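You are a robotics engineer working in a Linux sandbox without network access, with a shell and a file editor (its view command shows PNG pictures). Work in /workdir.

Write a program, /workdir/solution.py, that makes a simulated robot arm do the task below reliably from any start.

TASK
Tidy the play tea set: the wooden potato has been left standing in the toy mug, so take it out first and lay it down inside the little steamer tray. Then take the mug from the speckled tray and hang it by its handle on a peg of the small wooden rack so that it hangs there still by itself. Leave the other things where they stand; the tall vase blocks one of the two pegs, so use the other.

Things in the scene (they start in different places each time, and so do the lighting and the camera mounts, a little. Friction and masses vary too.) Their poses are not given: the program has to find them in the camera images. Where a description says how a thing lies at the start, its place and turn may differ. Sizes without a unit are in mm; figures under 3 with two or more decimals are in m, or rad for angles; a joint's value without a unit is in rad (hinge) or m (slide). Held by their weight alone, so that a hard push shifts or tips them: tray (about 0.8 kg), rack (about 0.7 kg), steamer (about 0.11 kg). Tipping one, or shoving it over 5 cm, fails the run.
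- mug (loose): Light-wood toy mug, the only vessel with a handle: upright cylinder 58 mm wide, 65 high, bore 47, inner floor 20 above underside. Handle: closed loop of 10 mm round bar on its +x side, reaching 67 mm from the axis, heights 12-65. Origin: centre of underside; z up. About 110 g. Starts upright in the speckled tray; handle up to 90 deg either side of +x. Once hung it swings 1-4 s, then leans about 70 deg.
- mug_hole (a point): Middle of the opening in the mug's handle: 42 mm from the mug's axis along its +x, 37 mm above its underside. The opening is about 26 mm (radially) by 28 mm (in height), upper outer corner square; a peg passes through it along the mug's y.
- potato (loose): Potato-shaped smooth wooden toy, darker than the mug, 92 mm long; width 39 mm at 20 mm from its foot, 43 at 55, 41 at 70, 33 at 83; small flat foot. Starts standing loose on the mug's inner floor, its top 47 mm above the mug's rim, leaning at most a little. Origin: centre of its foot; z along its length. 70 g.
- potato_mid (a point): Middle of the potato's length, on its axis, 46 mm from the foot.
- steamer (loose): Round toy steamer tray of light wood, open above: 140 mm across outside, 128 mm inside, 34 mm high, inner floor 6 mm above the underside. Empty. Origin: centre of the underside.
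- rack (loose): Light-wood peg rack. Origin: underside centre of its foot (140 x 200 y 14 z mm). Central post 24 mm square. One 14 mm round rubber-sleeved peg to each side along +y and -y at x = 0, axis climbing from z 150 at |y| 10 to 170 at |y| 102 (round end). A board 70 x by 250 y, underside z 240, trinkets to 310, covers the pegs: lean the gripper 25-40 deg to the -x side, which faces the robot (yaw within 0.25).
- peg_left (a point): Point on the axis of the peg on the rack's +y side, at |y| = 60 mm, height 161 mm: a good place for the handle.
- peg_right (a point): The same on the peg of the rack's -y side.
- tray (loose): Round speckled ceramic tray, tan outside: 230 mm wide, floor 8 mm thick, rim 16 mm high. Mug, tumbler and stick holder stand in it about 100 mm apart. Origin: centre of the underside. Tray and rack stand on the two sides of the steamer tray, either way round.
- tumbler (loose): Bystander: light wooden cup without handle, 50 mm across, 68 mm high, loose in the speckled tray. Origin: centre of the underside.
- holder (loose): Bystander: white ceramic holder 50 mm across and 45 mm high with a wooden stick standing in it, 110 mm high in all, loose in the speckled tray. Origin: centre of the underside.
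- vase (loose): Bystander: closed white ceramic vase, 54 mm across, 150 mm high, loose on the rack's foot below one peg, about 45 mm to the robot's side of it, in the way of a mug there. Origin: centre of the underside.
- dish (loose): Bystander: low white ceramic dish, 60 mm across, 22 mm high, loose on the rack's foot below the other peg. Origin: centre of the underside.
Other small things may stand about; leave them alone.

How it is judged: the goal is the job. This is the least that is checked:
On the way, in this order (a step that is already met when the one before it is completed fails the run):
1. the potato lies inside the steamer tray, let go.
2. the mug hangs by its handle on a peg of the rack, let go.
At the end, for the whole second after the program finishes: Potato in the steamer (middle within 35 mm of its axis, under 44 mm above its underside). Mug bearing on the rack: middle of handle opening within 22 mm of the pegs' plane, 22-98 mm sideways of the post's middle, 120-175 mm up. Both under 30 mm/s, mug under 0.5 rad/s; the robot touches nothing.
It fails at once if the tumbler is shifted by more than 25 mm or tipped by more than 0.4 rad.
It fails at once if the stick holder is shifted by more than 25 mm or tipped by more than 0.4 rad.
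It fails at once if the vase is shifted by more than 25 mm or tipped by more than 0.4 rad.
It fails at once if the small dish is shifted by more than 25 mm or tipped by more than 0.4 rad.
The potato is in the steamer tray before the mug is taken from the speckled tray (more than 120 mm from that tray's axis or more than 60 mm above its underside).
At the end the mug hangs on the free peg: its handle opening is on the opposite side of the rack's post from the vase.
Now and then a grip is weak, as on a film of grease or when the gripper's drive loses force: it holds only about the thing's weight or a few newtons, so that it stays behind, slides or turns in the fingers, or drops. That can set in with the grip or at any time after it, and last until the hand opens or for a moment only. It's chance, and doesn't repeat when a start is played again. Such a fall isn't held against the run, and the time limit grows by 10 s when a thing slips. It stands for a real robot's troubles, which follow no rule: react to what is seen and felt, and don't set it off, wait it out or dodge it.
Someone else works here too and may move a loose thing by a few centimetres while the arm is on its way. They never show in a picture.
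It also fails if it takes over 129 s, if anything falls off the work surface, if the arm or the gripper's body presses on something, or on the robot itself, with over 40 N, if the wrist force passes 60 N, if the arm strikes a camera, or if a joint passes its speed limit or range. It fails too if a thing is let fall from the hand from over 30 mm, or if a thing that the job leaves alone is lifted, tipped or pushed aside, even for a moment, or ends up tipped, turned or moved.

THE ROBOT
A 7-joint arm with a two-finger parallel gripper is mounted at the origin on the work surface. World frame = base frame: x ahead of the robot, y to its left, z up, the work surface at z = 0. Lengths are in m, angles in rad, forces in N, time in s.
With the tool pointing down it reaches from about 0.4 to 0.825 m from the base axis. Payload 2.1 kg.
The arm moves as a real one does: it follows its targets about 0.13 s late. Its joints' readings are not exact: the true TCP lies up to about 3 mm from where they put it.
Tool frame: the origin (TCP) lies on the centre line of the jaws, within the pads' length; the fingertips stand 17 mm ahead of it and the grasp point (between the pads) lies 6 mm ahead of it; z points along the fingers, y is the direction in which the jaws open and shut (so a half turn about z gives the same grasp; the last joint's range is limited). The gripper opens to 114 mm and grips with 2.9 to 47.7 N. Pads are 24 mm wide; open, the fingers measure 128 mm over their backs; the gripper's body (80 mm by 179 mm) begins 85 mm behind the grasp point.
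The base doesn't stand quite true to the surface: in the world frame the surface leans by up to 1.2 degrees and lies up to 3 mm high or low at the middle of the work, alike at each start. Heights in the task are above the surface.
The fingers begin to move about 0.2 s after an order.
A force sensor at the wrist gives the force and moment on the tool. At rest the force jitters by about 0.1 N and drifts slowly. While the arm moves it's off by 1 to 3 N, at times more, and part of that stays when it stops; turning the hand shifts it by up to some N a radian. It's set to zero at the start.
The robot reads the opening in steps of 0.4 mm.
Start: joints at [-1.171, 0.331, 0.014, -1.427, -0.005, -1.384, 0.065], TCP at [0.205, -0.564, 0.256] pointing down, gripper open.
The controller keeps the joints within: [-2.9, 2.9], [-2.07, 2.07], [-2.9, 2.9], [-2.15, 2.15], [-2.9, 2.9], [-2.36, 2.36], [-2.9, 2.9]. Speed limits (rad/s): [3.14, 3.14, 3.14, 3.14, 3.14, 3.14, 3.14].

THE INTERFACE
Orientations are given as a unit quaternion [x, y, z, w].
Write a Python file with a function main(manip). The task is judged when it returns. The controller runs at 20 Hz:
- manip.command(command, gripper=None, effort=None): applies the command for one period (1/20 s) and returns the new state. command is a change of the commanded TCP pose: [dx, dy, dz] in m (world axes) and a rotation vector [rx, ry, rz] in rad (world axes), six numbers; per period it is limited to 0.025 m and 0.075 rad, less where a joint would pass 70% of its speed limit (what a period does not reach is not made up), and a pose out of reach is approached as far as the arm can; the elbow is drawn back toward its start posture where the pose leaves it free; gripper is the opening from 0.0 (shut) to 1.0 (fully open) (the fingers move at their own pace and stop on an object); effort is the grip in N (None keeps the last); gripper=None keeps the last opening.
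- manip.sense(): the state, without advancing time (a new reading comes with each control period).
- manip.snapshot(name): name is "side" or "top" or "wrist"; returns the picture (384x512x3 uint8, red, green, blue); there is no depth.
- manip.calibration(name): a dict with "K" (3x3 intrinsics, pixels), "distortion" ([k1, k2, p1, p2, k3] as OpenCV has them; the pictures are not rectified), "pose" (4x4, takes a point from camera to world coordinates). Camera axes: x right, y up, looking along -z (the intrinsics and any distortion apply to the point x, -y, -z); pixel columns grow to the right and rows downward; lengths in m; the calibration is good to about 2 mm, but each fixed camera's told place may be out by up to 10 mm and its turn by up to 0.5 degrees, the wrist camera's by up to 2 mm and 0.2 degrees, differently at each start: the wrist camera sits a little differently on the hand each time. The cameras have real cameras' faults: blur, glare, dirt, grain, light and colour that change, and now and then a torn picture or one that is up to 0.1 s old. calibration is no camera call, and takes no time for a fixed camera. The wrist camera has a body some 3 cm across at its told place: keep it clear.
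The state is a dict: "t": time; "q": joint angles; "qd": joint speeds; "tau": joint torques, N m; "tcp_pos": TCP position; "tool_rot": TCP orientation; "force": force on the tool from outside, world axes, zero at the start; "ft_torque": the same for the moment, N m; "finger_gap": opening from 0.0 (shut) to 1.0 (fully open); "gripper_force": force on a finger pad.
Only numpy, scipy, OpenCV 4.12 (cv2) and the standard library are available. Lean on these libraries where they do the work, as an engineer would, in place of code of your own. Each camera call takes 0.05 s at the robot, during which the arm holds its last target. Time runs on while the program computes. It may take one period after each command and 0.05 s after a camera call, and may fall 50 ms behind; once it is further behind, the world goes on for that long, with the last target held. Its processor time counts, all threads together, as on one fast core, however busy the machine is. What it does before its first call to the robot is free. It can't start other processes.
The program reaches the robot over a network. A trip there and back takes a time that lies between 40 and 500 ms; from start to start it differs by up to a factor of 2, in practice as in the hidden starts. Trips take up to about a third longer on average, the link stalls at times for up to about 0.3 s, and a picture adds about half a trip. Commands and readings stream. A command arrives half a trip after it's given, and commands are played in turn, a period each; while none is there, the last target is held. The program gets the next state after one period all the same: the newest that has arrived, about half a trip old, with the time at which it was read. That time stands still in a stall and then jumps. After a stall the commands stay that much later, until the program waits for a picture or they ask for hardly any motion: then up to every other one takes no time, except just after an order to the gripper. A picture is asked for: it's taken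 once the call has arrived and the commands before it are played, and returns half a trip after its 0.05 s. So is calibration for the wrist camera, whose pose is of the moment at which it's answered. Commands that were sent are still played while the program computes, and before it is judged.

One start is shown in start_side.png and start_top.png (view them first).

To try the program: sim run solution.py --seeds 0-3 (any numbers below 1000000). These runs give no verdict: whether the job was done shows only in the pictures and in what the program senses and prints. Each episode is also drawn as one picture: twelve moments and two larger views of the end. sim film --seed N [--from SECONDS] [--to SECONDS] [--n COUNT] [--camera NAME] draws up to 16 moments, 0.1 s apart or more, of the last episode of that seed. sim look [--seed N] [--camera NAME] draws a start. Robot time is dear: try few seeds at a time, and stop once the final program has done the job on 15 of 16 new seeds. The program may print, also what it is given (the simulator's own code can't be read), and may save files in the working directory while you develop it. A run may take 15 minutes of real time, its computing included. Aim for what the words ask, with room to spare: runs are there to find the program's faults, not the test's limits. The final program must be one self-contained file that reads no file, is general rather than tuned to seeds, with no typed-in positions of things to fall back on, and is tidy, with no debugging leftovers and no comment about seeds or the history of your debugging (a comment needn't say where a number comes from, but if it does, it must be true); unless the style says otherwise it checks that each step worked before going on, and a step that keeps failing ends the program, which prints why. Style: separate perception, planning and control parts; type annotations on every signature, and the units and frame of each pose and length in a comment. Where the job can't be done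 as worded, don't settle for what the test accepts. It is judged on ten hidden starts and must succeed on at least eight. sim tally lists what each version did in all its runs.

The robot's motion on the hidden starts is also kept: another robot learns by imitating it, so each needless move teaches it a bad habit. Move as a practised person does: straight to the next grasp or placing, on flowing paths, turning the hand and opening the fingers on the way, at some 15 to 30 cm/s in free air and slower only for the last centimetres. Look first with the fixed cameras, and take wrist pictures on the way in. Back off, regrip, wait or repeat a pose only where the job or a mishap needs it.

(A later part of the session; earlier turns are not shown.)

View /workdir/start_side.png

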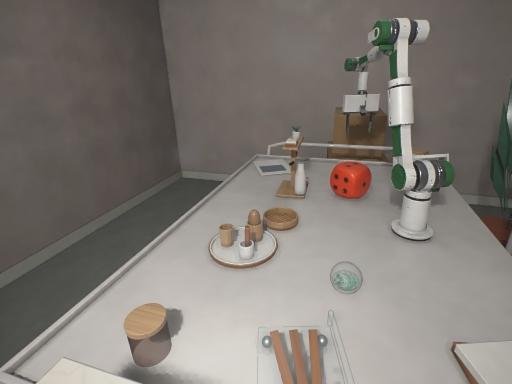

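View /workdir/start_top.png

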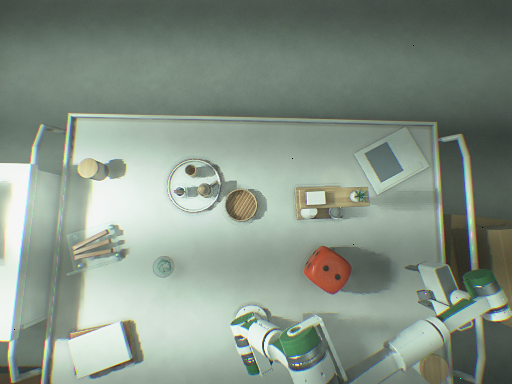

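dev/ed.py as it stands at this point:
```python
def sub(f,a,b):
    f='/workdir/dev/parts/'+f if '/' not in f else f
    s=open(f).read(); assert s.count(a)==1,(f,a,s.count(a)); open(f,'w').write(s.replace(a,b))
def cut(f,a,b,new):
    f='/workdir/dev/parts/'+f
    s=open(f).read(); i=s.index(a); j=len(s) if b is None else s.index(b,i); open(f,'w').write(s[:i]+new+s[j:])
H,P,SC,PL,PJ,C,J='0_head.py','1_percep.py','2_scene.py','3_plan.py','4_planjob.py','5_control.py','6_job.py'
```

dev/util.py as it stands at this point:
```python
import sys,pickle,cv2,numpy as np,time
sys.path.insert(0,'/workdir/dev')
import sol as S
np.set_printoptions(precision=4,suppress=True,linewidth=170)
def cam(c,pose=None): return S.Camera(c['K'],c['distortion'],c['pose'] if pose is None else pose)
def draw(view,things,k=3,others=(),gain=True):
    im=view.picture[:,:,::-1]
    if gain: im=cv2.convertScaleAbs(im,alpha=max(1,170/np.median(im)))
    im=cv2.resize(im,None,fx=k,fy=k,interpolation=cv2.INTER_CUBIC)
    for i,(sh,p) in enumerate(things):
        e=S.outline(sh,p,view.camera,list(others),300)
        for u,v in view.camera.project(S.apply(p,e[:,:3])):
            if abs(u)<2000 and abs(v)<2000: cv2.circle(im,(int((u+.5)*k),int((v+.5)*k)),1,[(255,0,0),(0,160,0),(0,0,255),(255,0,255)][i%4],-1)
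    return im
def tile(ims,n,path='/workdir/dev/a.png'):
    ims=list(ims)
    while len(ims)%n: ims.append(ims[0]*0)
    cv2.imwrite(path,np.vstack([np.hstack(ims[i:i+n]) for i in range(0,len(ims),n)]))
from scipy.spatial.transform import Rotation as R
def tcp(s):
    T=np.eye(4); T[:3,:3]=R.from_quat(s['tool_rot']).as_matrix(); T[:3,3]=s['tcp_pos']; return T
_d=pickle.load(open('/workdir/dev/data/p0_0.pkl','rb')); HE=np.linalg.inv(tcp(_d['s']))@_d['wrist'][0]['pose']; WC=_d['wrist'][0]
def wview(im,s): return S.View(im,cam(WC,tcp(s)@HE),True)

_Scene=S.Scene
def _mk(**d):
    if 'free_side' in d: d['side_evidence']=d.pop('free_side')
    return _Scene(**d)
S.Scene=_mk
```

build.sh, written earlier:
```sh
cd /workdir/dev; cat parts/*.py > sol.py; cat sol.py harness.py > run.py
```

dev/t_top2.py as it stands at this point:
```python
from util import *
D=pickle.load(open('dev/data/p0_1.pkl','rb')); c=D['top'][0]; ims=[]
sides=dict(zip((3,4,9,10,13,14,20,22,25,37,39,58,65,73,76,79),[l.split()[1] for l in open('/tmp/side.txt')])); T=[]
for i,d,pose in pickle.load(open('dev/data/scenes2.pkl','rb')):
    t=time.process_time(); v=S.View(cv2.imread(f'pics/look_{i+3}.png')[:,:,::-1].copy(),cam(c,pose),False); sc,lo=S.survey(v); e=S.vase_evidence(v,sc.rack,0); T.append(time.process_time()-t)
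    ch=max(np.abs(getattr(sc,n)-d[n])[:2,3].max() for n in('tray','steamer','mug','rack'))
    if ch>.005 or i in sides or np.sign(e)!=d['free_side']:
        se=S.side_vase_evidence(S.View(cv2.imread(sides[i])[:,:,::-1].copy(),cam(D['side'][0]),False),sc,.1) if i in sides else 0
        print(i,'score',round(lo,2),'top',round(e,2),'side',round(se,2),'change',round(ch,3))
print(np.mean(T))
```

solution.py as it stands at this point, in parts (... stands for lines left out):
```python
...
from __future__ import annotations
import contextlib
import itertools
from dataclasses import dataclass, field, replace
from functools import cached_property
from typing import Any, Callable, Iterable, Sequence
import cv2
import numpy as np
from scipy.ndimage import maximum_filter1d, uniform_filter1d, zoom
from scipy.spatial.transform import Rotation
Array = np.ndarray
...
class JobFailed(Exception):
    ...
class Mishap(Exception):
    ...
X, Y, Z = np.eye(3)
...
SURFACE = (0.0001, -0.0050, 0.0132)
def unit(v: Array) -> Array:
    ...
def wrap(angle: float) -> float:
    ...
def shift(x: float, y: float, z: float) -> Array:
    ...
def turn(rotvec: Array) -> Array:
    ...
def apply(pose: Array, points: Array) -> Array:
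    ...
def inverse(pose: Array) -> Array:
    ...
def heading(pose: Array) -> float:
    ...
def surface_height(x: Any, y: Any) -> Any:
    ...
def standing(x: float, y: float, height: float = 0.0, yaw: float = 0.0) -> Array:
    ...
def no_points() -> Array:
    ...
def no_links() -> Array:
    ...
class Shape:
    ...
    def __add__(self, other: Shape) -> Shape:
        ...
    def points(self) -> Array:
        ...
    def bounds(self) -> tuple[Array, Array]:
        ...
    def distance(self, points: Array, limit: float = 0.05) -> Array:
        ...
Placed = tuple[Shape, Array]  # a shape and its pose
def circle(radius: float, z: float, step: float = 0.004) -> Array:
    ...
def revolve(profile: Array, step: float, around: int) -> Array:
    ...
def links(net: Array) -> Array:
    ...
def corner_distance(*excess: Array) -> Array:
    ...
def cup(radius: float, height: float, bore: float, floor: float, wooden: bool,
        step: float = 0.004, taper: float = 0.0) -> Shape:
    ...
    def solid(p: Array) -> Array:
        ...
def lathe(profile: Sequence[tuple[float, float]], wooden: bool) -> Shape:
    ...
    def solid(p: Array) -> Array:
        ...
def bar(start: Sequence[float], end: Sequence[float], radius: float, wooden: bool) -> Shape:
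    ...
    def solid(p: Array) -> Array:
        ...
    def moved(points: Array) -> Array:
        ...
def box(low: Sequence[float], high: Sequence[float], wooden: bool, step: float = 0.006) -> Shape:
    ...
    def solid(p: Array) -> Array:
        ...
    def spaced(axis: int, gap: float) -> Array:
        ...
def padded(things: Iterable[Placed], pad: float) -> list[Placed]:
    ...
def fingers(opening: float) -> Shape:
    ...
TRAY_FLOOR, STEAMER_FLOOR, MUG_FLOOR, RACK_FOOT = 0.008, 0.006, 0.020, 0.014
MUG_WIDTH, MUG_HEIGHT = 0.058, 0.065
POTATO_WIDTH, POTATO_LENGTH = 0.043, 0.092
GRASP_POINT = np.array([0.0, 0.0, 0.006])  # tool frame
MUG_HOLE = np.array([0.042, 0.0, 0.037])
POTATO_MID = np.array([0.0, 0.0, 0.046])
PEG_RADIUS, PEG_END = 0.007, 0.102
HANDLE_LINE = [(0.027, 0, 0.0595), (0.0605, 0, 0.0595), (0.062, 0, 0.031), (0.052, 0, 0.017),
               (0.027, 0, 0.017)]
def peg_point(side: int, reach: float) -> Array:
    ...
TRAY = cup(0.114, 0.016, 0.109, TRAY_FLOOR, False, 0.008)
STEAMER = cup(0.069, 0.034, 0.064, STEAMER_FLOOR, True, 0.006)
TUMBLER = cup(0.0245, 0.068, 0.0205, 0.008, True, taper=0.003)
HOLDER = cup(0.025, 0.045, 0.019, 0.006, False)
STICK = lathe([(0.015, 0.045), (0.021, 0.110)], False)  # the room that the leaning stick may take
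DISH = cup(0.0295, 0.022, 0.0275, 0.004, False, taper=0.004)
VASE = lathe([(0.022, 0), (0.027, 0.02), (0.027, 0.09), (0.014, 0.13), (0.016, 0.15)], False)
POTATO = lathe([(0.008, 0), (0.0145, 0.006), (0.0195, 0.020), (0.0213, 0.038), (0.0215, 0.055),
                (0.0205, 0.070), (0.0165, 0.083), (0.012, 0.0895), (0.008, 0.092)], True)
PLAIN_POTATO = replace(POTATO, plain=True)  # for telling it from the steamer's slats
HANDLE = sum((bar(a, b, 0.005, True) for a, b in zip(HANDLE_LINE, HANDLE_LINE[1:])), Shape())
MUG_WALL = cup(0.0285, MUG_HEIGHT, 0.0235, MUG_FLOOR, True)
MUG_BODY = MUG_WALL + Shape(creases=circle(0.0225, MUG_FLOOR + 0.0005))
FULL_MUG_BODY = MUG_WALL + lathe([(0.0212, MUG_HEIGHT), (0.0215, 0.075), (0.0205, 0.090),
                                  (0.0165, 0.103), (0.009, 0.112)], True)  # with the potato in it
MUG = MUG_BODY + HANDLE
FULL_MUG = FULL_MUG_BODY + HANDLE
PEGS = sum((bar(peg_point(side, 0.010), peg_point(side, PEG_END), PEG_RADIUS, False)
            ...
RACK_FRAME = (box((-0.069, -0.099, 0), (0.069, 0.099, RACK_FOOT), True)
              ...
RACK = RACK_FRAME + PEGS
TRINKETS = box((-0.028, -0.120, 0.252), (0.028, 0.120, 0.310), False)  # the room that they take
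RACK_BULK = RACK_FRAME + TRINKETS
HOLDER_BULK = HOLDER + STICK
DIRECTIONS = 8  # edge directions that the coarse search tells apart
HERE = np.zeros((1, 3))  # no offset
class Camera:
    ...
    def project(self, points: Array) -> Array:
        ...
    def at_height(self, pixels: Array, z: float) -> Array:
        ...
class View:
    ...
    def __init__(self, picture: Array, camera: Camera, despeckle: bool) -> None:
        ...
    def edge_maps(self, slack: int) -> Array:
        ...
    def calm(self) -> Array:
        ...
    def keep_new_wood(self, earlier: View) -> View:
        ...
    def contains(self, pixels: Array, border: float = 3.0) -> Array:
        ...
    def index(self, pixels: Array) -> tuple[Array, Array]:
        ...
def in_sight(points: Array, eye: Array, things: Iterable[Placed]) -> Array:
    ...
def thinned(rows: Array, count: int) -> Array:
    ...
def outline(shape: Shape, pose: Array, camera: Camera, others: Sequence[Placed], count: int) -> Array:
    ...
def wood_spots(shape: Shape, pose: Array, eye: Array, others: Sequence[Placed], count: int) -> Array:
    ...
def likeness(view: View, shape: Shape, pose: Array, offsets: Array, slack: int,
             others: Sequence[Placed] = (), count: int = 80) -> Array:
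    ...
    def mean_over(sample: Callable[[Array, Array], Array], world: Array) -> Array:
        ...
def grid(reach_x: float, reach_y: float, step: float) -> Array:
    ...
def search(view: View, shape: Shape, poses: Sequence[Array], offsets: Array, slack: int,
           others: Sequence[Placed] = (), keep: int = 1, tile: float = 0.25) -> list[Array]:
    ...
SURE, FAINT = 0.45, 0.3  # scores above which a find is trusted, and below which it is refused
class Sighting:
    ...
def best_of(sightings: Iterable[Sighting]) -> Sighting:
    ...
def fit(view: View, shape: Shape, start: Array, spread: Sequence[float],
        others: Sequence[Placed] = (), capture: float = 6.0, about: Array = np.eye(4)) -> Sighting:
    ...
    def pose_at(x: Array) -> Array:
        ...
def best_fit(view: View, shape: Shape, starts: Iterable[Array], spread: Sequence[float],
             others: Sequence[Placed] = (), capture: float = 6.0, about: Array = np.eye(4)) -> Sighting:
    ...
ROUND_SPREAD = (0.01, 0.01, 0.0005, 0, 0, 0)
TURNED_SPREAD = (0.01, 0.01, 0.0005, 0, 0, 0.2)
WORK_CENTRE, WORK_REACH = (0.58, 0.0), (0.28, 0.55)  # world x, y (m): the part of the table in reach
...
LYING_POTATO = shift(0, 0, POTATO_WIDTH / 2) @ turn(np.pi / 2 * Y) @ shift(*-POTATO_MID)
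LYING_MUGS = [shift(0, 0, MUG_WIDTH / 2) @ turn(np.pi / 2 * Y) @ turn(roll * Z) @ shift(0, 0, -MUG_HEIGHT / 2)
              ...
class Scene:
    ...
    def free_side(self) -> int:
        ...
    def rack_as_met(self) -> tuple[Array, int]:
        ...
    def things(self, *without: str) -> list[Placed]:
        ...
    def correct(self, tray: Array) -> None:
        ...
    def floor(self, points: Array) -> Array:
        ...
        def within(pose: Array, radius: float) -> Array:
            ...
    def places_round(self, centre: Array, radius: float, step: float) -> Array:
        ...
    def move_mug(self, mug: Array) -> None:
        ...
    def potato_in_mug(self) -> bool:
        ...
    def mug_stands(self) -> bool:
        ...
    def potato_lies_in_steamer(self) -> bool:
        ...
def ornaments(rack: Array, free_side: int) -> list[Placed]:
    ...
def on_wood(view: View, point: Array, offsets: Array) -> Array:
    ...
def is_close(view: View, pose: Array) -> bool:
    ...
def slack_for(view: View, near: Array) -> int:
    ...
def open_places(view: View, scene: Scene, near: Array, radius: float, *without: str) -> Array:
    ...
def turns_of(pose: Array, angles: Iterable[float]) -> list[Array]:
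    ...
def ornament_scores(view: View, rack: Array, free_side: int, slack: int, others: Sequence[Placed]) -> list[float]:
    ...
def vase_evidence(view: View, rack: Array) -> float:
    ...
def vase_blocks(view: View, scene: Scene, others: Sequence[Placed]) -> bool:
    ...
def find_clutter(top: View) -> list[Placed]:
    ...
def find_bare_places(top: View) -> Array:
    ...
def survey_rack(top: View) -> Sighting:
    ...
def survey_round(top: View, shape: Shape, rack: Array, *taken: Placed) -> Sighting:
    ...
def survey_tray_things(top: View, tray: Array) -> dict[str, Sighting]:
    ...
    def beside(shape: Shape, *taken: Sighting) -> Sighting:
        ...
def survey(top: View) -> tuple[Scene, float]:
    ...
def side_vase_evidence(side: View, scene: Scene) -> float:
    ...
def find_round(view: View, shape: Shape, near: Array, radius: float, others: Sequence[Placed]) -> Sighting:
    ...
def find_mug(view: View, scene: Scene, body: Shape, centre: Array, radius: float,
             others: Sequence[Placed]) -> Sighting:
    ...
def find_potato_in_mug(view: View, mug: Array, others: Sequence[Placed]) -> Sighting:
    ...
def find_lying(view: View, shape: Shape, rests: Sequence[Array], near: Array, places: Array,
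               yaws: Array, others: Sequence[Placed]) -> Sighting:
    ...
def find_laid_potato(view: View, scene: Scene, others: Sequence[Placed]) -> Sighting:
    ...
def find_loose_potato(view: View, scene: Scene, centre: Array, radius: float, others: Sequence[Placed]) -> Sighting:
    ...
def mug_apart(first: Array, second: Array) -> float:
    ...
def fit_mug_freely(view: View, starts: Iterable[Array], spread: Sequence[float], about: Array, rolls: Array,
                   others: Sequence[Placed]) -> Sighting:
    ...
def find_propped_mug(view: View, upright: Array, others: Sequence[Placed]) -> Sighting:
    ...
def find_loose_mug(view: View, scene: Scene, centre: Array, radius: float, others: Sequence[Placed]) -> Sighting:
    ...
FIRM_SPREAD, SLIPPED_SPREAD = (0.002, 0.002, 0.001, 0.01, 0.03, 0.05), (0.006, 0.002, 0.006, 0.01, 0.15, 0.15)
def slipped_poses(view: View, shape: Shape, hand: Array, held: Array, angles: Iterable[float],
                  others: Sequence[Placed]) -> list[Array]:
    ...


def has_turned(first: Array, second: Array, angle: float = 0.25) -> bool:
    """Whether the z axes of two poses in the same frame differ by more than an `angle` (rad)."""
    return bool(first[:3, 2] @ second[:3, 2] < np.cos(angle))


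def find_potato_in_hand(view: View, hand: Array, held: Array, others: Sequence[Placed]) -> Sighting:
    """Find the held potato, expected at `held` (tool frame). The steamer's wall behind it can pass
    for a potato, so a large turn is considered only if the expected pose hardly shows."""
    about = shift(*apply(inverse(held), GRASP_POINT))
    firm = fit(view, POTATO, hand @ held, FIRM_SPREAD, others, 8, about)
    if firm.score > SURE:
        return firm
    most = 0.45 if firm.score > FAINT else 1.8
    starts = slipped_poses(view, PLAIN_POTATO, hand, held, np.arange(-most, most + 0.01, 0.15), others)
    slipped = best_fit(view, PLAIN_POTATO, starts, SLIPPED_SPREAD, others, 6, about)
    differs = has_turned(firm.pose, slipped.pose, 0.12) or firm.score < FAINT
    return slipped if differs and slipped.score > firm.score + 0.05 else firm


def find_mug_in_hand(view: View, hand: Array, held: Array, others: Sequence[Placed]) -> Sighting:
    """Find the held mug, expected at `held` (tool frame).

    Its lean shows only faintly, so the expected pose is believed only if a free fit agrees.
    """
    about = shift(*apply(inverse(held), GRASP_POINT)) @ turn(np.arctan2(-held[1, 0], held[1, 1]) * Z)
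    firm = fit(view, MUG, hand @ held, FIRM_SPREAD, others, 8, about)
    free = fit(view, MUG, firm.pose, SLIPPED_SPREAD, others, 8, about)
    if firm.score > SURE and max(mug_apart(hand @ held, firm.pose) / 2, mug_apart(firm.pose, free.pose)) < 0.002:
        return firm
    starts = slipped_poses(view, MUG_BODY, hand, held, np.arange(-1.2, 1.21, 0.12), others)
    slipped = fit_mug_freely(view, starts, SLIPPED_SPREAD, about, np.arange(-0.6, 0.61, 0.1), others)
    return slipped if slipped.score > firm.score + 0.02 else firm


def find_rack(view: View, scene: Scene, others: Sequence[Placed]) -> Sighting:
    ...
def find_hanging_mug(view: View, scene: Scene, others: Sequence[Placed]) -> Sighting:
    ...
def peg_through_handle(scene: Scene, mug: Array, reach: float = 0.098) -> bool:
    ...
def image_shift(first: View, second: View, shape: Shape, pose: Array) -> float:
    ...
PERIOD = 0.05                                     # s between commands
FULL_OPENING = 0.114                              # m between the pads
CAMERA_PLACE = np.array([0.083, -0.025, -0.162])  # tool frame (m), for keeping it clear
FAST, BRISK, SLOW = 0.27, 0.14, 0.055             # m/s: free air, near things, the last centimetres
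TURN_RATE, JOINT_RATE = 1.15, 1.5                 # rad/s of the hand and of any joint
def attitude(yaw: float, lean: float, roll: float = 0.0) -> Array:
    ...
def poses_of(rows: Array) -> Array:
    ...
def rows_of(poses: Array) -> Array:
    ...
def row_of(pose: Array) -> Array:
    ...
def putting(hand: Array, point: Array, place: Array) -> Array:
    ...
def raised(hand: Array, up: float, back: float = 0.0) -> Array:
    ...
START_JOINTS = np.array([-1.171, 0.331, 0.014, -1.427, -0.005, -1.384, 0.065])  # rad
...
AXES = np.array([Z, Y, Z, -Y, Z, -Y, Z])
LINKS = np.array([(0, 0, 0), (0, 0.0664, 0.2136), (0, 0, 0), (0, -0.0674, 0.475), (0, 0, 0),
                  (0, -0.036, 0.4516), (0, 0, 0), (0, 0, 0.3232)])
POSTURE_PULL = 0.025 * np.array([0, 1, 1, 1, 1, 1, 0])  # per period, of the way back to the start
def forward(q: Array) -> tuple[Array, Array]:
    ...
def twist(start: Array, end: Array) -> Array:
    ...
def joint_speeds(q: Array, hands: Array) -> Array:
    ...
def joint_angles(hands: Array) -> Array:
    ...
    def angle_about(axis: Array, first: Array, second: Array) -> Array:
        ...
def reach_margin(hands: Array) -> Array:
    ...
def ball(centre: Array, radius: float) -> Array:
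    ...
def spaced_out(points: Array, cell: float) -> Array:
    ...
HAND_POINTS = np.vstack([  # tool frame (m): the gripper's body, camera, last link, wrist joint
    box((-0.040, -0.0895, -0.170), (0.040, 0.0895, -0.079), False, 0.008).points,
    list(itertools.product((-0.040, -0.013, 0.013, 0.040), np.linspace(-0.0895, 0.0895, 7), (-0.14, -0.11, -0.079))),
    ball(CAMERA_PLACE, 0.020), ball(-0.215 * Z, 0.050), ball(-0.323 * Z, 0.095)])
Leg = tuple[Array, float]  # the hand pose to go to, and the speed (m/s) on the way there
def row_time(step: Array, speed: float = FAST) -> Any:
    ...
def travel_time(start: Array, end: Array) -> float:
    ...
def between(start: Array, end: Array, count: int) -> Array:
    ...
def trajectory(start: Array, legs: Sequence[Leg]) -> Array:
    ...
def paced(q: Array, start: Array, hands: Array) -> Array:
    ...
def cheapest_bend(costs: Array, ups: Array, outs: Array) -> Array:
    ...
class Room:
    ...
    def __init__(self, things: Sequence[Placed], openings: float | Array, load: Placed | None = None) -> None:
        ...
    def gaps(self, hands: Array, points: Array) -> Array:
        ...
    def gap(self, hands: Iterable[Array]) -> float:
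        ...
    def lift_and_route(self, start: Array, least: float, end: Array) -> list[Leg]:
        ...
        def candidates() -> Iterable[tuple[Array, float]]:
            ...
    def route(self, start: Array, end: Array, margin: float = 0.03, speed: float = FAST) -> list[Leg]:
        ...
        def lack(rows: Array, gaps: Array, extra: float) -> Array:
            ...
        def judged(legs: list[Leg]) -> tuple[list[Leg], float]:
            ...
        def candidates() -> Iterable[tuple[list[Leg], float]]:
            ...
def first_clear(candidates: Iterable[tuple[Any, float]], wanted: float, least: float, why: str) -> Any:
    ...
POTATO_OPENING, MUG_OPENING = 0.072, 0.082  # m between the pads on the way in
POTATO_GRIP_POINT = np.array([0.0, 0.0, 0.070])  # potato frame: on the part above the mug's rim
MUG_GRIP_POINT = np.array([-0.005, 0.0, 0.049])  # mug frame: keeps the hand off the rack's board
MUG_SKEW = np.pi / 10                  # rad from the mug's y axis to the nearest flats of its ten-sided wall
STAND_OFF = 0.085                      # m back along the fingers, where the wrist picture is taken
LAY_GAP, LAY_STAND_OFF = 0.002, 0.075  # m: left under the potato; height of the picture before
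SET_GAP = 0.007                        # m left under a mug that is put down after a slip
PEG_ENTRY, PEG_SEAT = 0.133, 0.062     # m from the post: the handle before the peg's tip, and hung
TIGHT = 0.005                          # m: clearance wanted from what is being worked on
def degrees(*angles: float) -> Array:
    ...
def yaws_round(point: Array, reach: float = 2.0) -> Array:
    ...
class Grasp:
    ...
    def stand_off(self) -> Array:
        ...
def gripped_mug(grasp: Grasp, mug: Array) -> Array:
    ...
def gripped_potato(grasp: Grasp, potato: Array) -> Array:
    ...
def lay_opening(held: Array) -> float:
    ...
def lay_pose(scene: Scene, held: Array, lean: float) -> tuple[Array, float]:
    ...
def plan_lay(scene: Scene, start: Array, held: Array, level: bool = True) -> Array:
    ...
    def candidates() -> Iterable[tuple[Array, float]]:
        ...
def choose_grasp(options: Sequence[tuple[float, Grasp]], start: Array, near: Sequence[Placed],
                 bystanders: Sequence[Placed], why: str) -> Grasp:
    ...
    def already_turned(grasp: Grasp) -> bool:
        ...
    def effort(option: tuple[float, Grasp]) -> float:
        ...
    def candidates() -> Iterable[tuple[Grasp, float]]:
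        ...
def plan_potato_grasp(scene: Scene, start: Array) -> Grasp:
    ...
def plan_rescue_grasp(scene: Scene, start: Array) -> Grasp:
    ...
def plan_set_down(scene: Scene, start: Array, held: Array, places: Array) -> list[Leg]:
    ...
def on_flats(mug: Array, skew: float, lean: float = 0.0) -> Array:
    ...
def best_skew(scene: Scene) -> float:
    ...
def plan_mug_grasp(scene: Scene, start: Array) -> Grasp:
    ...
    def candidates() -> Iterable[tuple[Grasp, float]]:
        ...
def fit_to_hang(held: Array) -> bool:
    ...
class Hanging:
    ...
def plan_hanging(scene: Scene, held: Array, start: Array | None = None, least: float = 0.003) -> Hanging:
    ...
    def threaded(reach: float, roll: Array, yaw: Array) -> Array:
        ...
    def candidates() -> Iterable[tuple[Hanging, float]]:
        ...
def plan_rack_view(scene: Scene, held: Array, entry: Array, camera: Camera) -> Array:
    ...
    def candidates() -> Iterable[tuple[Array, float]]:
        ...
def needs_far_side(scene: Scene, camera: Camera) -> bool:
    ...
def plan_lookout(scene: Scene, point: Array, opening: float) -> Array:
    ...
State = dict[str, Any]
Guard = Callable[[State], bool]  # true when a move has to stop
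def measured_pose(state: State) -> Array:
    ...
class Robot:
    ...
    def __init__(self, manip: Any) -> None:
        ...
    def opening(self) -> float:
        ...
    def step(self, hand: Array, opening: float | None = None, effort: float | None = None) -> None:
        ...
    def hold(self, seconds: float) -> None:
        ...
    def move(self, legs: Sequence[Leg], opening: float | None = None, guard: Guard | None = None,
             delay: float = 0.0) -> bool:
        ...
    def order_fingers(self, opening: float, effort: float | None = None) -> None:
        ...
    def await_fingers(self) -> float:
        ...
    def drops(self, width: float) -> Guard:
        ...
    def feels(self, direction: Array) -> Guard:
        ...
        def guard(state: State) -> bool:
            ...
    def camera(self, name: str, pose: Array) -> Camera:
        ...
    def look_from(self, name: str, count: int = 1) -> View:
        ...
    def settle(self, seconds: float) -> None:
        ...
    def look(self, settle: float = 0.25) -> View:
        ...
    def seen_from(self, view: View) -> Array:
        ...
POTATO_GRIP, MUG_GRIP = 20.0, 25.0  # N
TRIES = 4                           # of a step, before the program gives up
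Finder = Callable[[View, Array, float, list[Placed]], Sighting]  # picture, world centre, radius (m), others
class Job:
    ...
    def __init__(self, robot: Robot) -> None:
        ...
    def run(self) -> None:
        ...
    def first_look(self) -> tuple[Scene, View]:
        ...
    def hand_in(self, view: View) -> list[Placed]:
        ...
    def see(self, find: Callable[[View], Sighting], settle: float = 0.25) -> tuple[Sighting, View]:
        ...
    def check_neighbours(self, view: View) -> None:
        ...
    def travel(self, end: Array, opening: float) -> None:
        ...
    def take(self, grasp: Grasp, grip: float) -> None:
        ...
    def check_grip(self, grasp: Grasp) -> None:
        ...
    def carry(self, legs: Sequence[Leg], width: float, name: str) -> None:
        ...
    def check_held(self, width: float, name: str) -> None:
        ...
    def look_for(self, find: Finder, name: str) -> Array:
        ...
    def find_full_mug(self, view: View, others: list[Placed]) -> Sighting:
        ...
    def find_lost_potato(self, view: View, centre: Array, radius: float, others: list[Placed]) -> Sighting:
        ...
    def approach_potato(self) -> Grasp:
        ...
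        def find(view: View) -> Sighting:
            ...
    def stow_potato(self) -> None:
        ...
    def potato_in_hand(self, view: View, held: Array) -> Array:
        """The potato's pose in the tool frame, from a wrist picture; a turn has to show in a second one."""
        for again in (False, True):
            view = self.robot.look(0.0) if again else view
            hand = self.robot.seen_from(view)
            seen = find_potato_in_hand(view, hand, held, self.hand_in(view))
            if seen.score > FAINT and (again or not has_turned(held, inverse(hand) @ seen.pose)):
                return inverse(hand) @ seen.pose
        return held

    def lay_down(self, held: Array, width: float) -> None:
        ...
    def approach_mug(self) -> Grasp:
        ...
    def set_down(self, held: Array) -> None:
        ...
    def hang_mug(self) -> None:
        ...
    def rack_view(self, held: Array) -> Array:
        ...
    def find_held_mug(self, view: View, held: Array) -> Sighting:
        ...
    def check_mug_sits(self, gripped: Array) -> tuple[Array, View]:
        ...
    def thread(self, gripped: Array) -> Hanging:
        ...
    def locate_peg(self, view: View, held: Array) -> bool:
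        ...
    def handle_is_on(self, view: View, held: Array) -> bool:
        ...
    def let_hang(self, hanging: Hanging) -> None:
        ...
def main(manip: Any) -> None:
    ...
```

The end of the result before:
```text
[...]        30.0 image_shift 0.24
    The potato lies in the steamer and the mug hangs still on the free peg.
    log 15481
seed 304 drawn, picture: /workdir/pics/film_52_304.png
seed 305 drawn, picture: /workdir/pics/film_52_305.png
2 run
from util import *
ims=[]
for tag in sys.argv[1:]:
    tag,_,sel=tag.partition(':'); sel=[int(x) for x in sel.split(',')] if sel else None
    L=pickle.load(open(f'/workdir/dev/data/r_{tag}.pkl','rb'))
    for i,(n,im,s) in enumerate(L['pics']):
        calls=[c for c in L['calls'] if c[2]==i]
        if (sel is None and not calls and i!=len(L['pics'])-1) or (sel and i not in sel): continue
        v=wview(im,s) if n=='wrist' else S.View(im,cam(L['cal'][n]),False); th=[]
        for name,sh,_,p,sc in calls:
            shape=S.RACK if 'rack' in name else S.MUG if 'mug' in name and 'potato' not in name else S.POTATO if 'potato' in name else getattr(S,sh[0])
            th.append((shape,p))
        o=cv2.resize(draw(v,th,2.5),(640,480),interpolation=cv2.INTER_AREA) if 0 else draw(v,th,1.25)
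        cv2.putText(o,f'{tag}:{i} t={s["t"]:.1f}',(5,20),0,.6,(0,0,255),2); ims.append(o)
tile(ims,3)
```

```bash
cd /workdir; sim film --seed 304 --from 8.1 --to 12.1 --n 16 --camera wrist; python3 - <<'E'
import cv2,numpy as np,glob,os
a=cv2.imread('pics/part_15_304.png'); b=cv2.imread(max(glob.glob('pics/part_*_304.png'),key=os.path.getmtime))
def cr(im,k): r,c=divmod(k,4); return cv2.resize(im[r*225+110:r*225+220,c*300+120:c*300+230],None,fx=2.2,fy=2.2,interpolation=cv2.INTER_CUBIC)
cv2.imwrite('dev/a.png',np.vstack([np.hstack([cr(a,k) for k in (0,1,2,5,6,8)]),np.hstack([cr(b,k) for k in (0,3,5,8,10,14)])]))
E
```

View /workdir/dev/a.png

```text
picture: /workdir/pics/part_17_304.png
```

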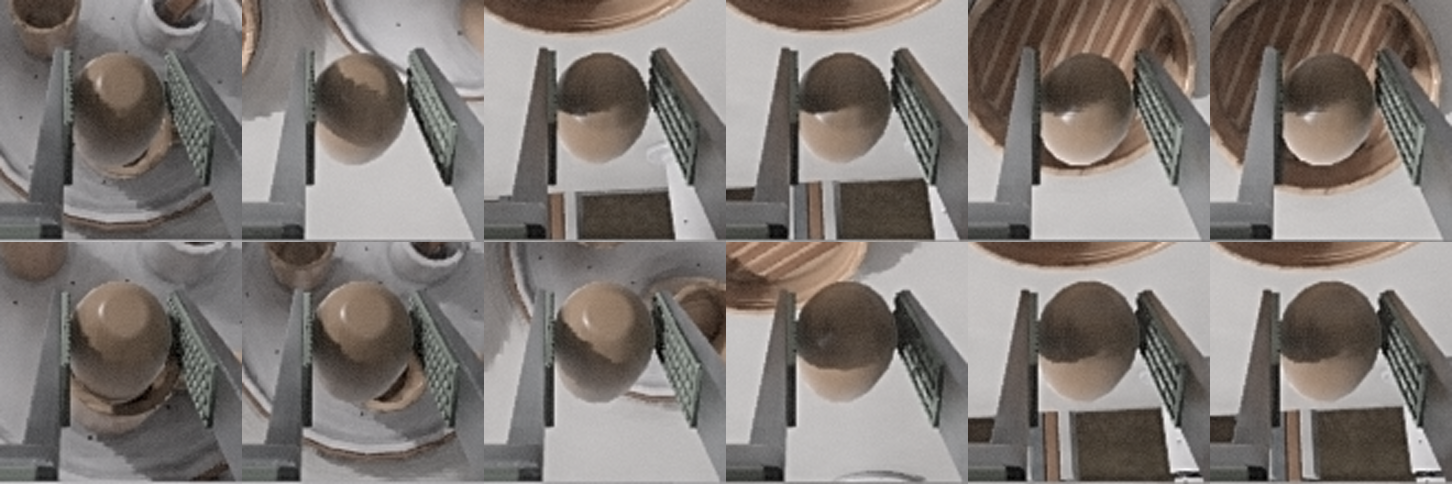

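```bash
cd /workdir/dev; cp sol.py /tmp/sol20.py; python3 - <<'E'
from ed import *
cut(SC,"def find_potato_in_hand(","def find_mug_in_hand",'''def find_potato_in_hand(view: View, hand: Array, held: Array, others: Sequence[Placed]) -> Sighting:
    """Find the held potato, expected at `held` (tool frame).

    Seen end on, a turn hardly shows, and the steamer's wall behind can pass for a potato. So a turn
    is believed only if its weight could have caused it and it fits clearly better than a mere slide.
    """
    about = shift(*apply(inverse(held), GRASP_POINT))
    firm = fit(view, POTATO, hand @ held, FIRM_SPREAD, others, 8, about)
    if firm.score > SURE:
        return firm

    def slipped(angles: Sequence[float]) -> Sighting:
        return best_fit(view, PLAIN_POTATO, slipped_poses(view, PLAIN_POTATO, hand, held, angles, others),
                        SLIPPED_SPREAD, others, 6, about)

    lever = apply(held, POTATO_MID) - GRASP_POINT
    turned = slipped([angle for angle in np.arange(-1.8, 1.81, 0.15)
                      if hand[2, :3] @ (apply(turn(angle * Y), lever) - lever) < 0.002])
    unturned = best_of([firm, slipped([0.0])])
    return turned if turned.score > unturned.score + 0.08 else unturned


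''')
E
sh build.sh; cat > t53.py <<'E'
from util import *
from sol import *
import glob,importlib.util
sp=importlib.util.spec_from_file_location('old','/tmp/sol20.py'); O=importlib.util.module_from_spec(sp); sys.modules['old']=O; sp.loader.exec_module(O)
held=gripped_potato(Grasp(putting(attitude(0,np.pi/4),GRASP_POINT-.002*Z,POTATO_GRIP_POINT),0,POTATO_WIDTH),np.eye(4))
cases=[]
for f in sorted(glob.glob('dev/data/r_*.pkl')):
    L=pickle.load(open(f,'rb'))
    for name,sh,i,p,sc in L['calls']:
        if name=='find_potato_in_hand': cases.append((f[11:16]+f':{i}',L['pics'][i][1],L['pics'][i][2],L['cal']['wrist']))
        if f[11:16]=='04461' and name=='find_potato_in_hand': ref=cases[-1]
a=cv2.imread('pics/part_15_304.png')[:,:,::-1]
for k in (2,3,4,5):
    r,c=divmod(k,4); cases.append((f'film{k}',cv2.resize(a[r*225:r*225+225,c*300:c*300+300],(512,384),interpolation=cv2.INTER_CUBIC),dict(ref[2],finger_gap=.038/.114),ref[3]))
ims=[]
def desc(s,hand):
    h=inverse(hand)@s.pose; return f's={s.score:.2f} ang={np.degrees(np.arctan2(h[0,2],-h[2,2])):4.0f} gp={(apply(inverse(h),GRASP_POINT)*1000).round()}'
for tag,im,s,c in cases:
    hand=tcp(s); mount=inverse(forward(START_JOINTS)[0])@c['pose']
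    v=wview(im,s); oth=[(fingers(s['finger_gap']*.114),hand)]
    t=time.process_time(); n=find_potato_in_hand(v,hand,held,oth); t=time.process_time()-t; o=O.find_potato_in_hand(v,hand,held,oth)
    if min(n.score,o.score)<.45 or np.abs(n.pose-o.pose).max()>1e-6 or has_turned(hand@held,n.pose):
        print(tag,f'gap{s["finger_gap"]*114:.1f} lean{np.degrees(row_of(hand)[5]):.0f} OLD',desc(o,hand),' NEW',desc(n,hand),f'{t:.1f}')
        ims.append(cv2.putText(draw(v,[(POTATO,o.pose),(POTATO,n.pose)],1.5)[130:,250:640].copy(),tag,(3,15),0,.5,(0,0,255)))
print(len(cases)); tile(ims,5)
E
cd ..; python3 dev/t53.py
```

View /workdir/dev/a.png

```text
56664:3 gap41.9 lean45 OLD s=0.41 ang=  45 gp=[-1. -1. 69.]  NEW s=0.41 ang=  45 gp=[-1. -1. 69.] 0.2
63341:7 gap91.7 lean5 OLD s=0.15 ang=  28 gp=[-3.  2. 50.]  NEW s=0.09 ang=  50 gp=[-5.  1. 53.] 0.2
98879:2 gap41.5 lean35 OLD s=0.32 ang=  45 gp=[ 0. -2. 69.]  NEW s=0.32 ang=  45 gp=[ 0. -2. 69.] 0.2
98879:3 gap41.5 lean25 OLD s=0.38 ang=  45 gp=[-0. -2. 69.]  NEW s=0.38 ang=  45 gp=[-0. -2. 69.] 0.2
film2 gap38.0 lean45 OLD s=0.56 ang= 134 gp=[-19.  -2.  81.]  NEW s=0.42 ang=  42 gp=[  4.  -2. 101.] 0.2
film3 gap38.0 lean45 OLD s=0.50 ang= 158 gp=[-19.  -1.  73.]  NEW s=0.37 ang=  42 gp=[  4.  -2. 102.] 0.2
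film4 gap38.0 lean45 OLD s=0.50 ang= 158 gp=[-19.  -1.  73.]  NEW s=0.37 ang=  42 gp=[  4.  -2. 102.] 0.2
film5 gap38.0 lean45 OLD s=0.51 ang= 159 gp=[-17.   0.  75.]  NEW s=0.39 ang=  41 gp=[  4.  -2. 101.] 0.3
17
```

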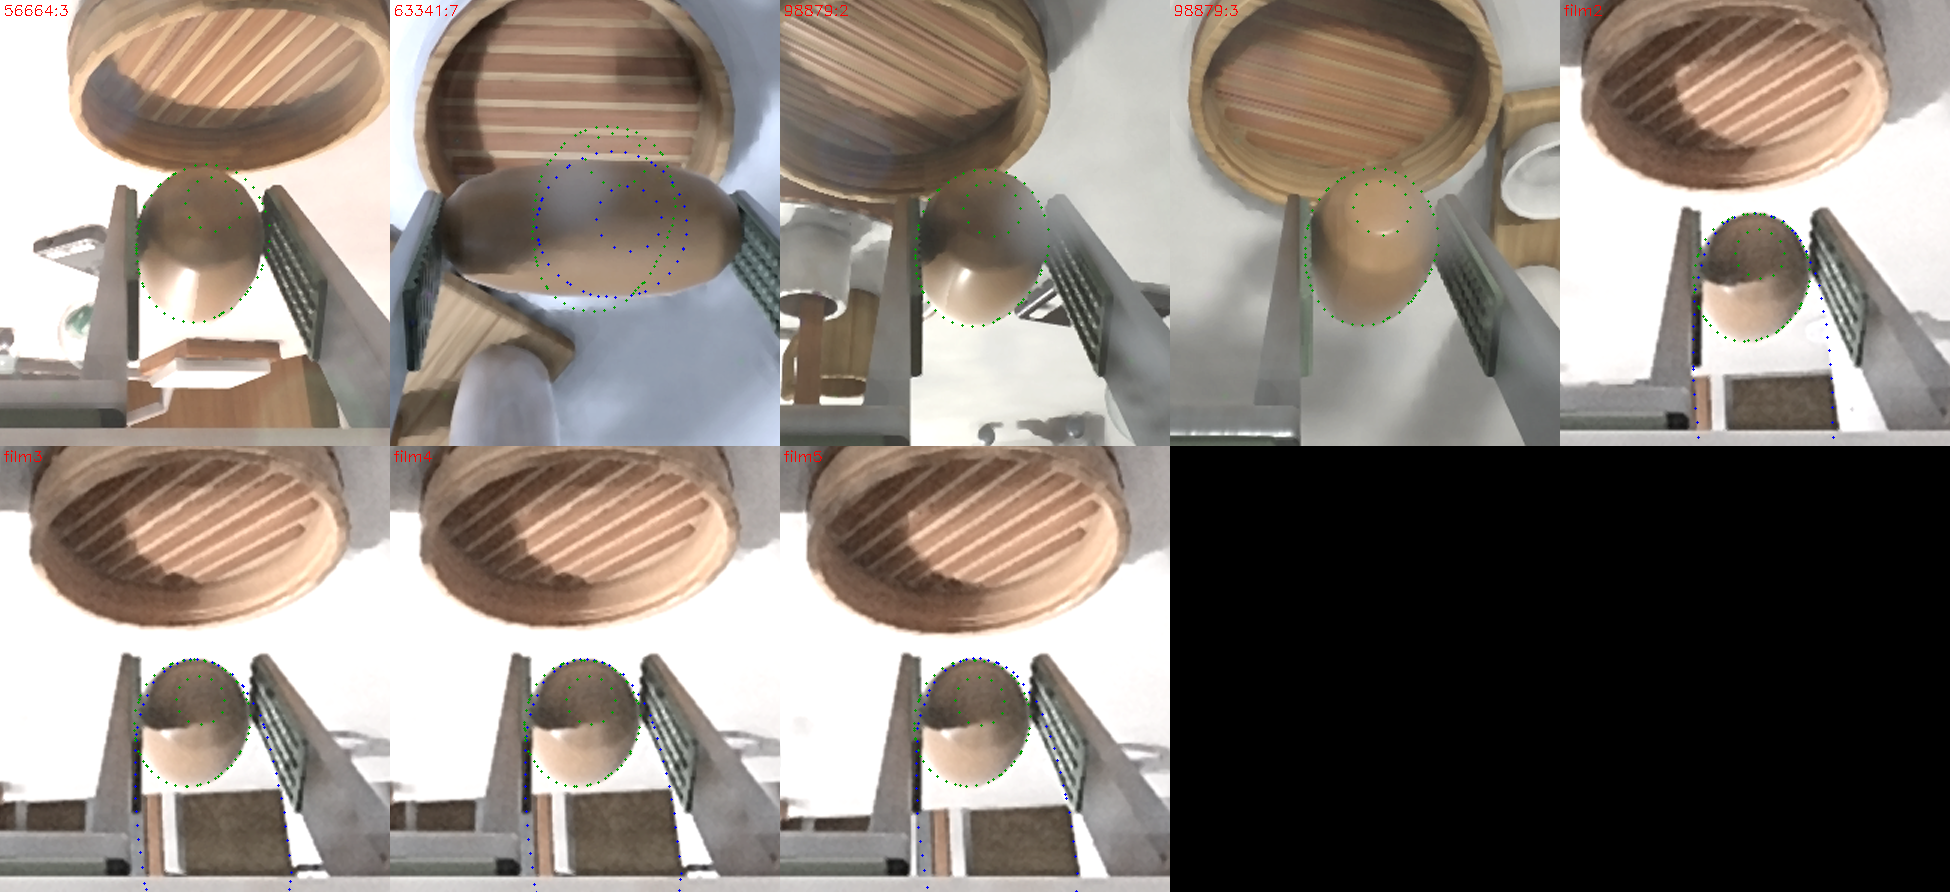

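```bash
cd /workdir; cat > dev/t54.py <<'E'
from util import *
from sol import *
L=pickle.load(open('dev/data/scenes2.pkl','rb')); start=tcp(pickle.load(open('dev/data/p0_1.pkl','rb'))['s'])
nom=gripped_potato(Grasp(putting(attitude(0,np.pi/4),GRASP_POINT-.002*Z,POTATO_GRIP_POINT),0,POTATO_WIDTH),np.eye(4))
for i,d,_ in L[:60:8]:
    sc=S.Scene(**dict(d,clutter=[])); G=plan_potato_grasp(sc,start); l0=plan_lay(sc,raised(G.hand,.07),nom); above=raised(l0,LAY_STAND_OFF); o=[]
    for sl,ang in ((0,0),(10,0),(20,0),(30,0),(10,20),(20,20),(10,45),(20,45),(0,90),(20,90)):
        held=shift(*GRASP_POINT)@turn(np.radians(ang)*Y)@shift(*-GRASP_POINT)@nom@shift(0,0,-sl/1000)
        try:
            l=plan_lay(sc,above,held); p=inverse(sc.steamer)@l@held; o+=[f'{np.degrees(row_of(l)[5]):3.0f}/t{np.degrees(np.arcsin(abs(p[2,2]))):2.0f}/r{np.hypot(*apply(p,POTATO.points)[:,:2].T).max()*1000:.0f}/{travel_time(above,raised(l,LAY_STAND_OFF)):.1f}']
        except JobFailed: o+=['FAIL'+' '*11]
    print(*o)
E
python3 dev/t54.py; sed -n '/^def lay_pose/,/^def choose_grasp/p' dev/sol.py
```

```text
 40/t 6/r51/0.0  35/t11/r51/0.1  30/t16/r51/0.2  20/t26/r51/0.3  50/t15/r52/0.7  45/t20/r52/0.7  50/t41/r53/0.2  50/t41/r53/0.2 -40/t 5/r51/2.0 -35/t10/r51/1.9
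 45/t 0/r51/0.0  35/t10/r51/0.2  30/t15/r51/0.2  20/t25/r50/0.4  50/t15/r52/0.3  45/t20/r52/0.1  50/t40/r53/0.1  50/t40/r53/0.3 -40/t 5/r51/1.3 -35/t10/r51/1.4
 40/t 6/r51/0.0  35/t11/r51/0.1  30/t16/r51/0.2  20/t26/r51/0.3  40/t26/r52/0.1  35/t31/r52/0.1  45/t46/r53/0.1  40/t51/r53/0.2 -40/t 6/r51/2.7 -35/t11/r51/2.7
 40/t 6/r51/0.0  40/t 6/r51/0.0  30/t16/r51/0.2  20/t26/r51/0.3  50/t16/r53/0.6  45/t21/r53/0.2  50/t41/r53/0.2  50/t41/r53/0.2 -40/t 6/r51/2.6 -35/t11/r51/2.4
 45/t 0/r51/0.0  35/t10/r51/0.4  30/t15/r51/0.4  20/t26/r51/0.6  50/t15/r52/0.1  45/t20/r52/0.1  50/t40/r53/0.4  50/t40/r53/0.4 -35/t11/r51/1.5 -35/t10/r51/1.3
 45/t 0/r51/0.0  35/t10/r51/0.2  30/t15/r51/0.4  20/t25/r50/0.6  50/t15/r52/0.1  45/t20/r52/0.1  50/t40/r53/0.1  50/t40/r53/0.2 -40/t 5/r51/1.3 -35/t10/r51/1.2
 45/t 0/r51/0.0  35/t10/r51/0.2  30/t15/r51/0.2  20/t25/r50/0.4  50/t15/r52/0.1  45/t20/r52/0.1  50/t40/r53/0.1  50/t40/r53/0.2 -40/t 4/r50/1.7 -35/t11/r51/1.7
 40/t 5/r51/0.0  40/t 5/r51/0.0  30/t15/r50/0.2  20/t25/r50/0.3  45/t20/r52/0.1  45/t20/r52/0.1  50/t40/r53/0.2  50/t40/r53/0.2 -40/t 5/r51/1.2 -35/t10/r51/1.2
def lay_pose(scene: Scene, held: Array, lean: float) -> tuple[Array, float]:
    """Hand pose, at zero yaw, that has the held potato just above the steamer's floor, and its tilt (rad) then."""
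    hand = attitude(0.0, lean)
    axis = (hand @ held)[:3, 2]
    tilt = float(np.arcsin(min(abs(axis[2]), 1.0)))
    # A potato that is let go tilted topples about its low end, so that end is set off centre.
    toward_low_end = -np.sign(axis[2]) * unit(axis * [1, 1, 0])
    middle = scene.steamer[:3, 3] + toward_low_end * 0.034 * (1 - np.cos(tilt))
    middle += 0.006 * hand[:3, 2] * [1, 1, 0]  # and leaning fingers get more room at the rim
    hand = putting(hand, apply(held, POTATO_MID), middle)
    lowest = apply(hand @ held, POTATO.skin[:, 0, :3])[:, 2].min()
    return raised(hand, scene.steamer[2, 3] + STEAMER_FLOOR + LAY_GAP - lowest), tilt


def plan_lay(scene: Scene, start: Array, held: Array, level: bool = True) -> Array:
    """The hand pose that puts the held potato in the steamer: as `level` as the arm allows,
    or else with the least turn of the hand."""
    room = Room([(STEAMER, scene.steamer), *padded(scene.things("steamer", "potato"), 0.008)], lay_opening(held))
    about = shift(*scene.steamer[:3, 3])
    yaws = np.r_[yaws_round(scene.steamer[:3, 3], 1.4), row_of(start)[3]]
    turns = np.array([about @ turn(yaw * Z) @ inverse(about) for yaw in yaws])
    unturned, tilts = zip(*(lay_pose(scene, held, lean) for lean in np.radians(np.arange(-50, 41, 5))))
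    lays = np.vstack([turns @ lay for lay in unturned])
    steps = rows_of(lays) - row_of(start) + [0, 0, LAY_STAND_OFF, 0, 0, 0]
    costs = (8 * level * np.maximum(np.repeat(tilts, len(yaws)), 0.07)
             + row_time(steps) + 0.1 * np.abs(steps[:, 3:]).sum(axis=1))

    def candidates() -> Iterable[tuple[Array, float]]:
        for k in np.argsort(costs)[:200]:
            # A hand that is already turned right keeps its turn even if there is less room.
            bonus = 0.002 if np.abs(steps[k, 3:]).max() < 0.02 else 0.0
            yield lays[k], room.gap(between(lays[k], raised(lays[k], LAY_STAND_OFF), 3)) + bonus

    return first_clear(candidates(), TIGHT, 0.001, "no room to lay the potato in the steamer")


def choose_grasp(options: Sequence[tuple[float, Grasp]], start: Array, near: Sequence[Placed],
```

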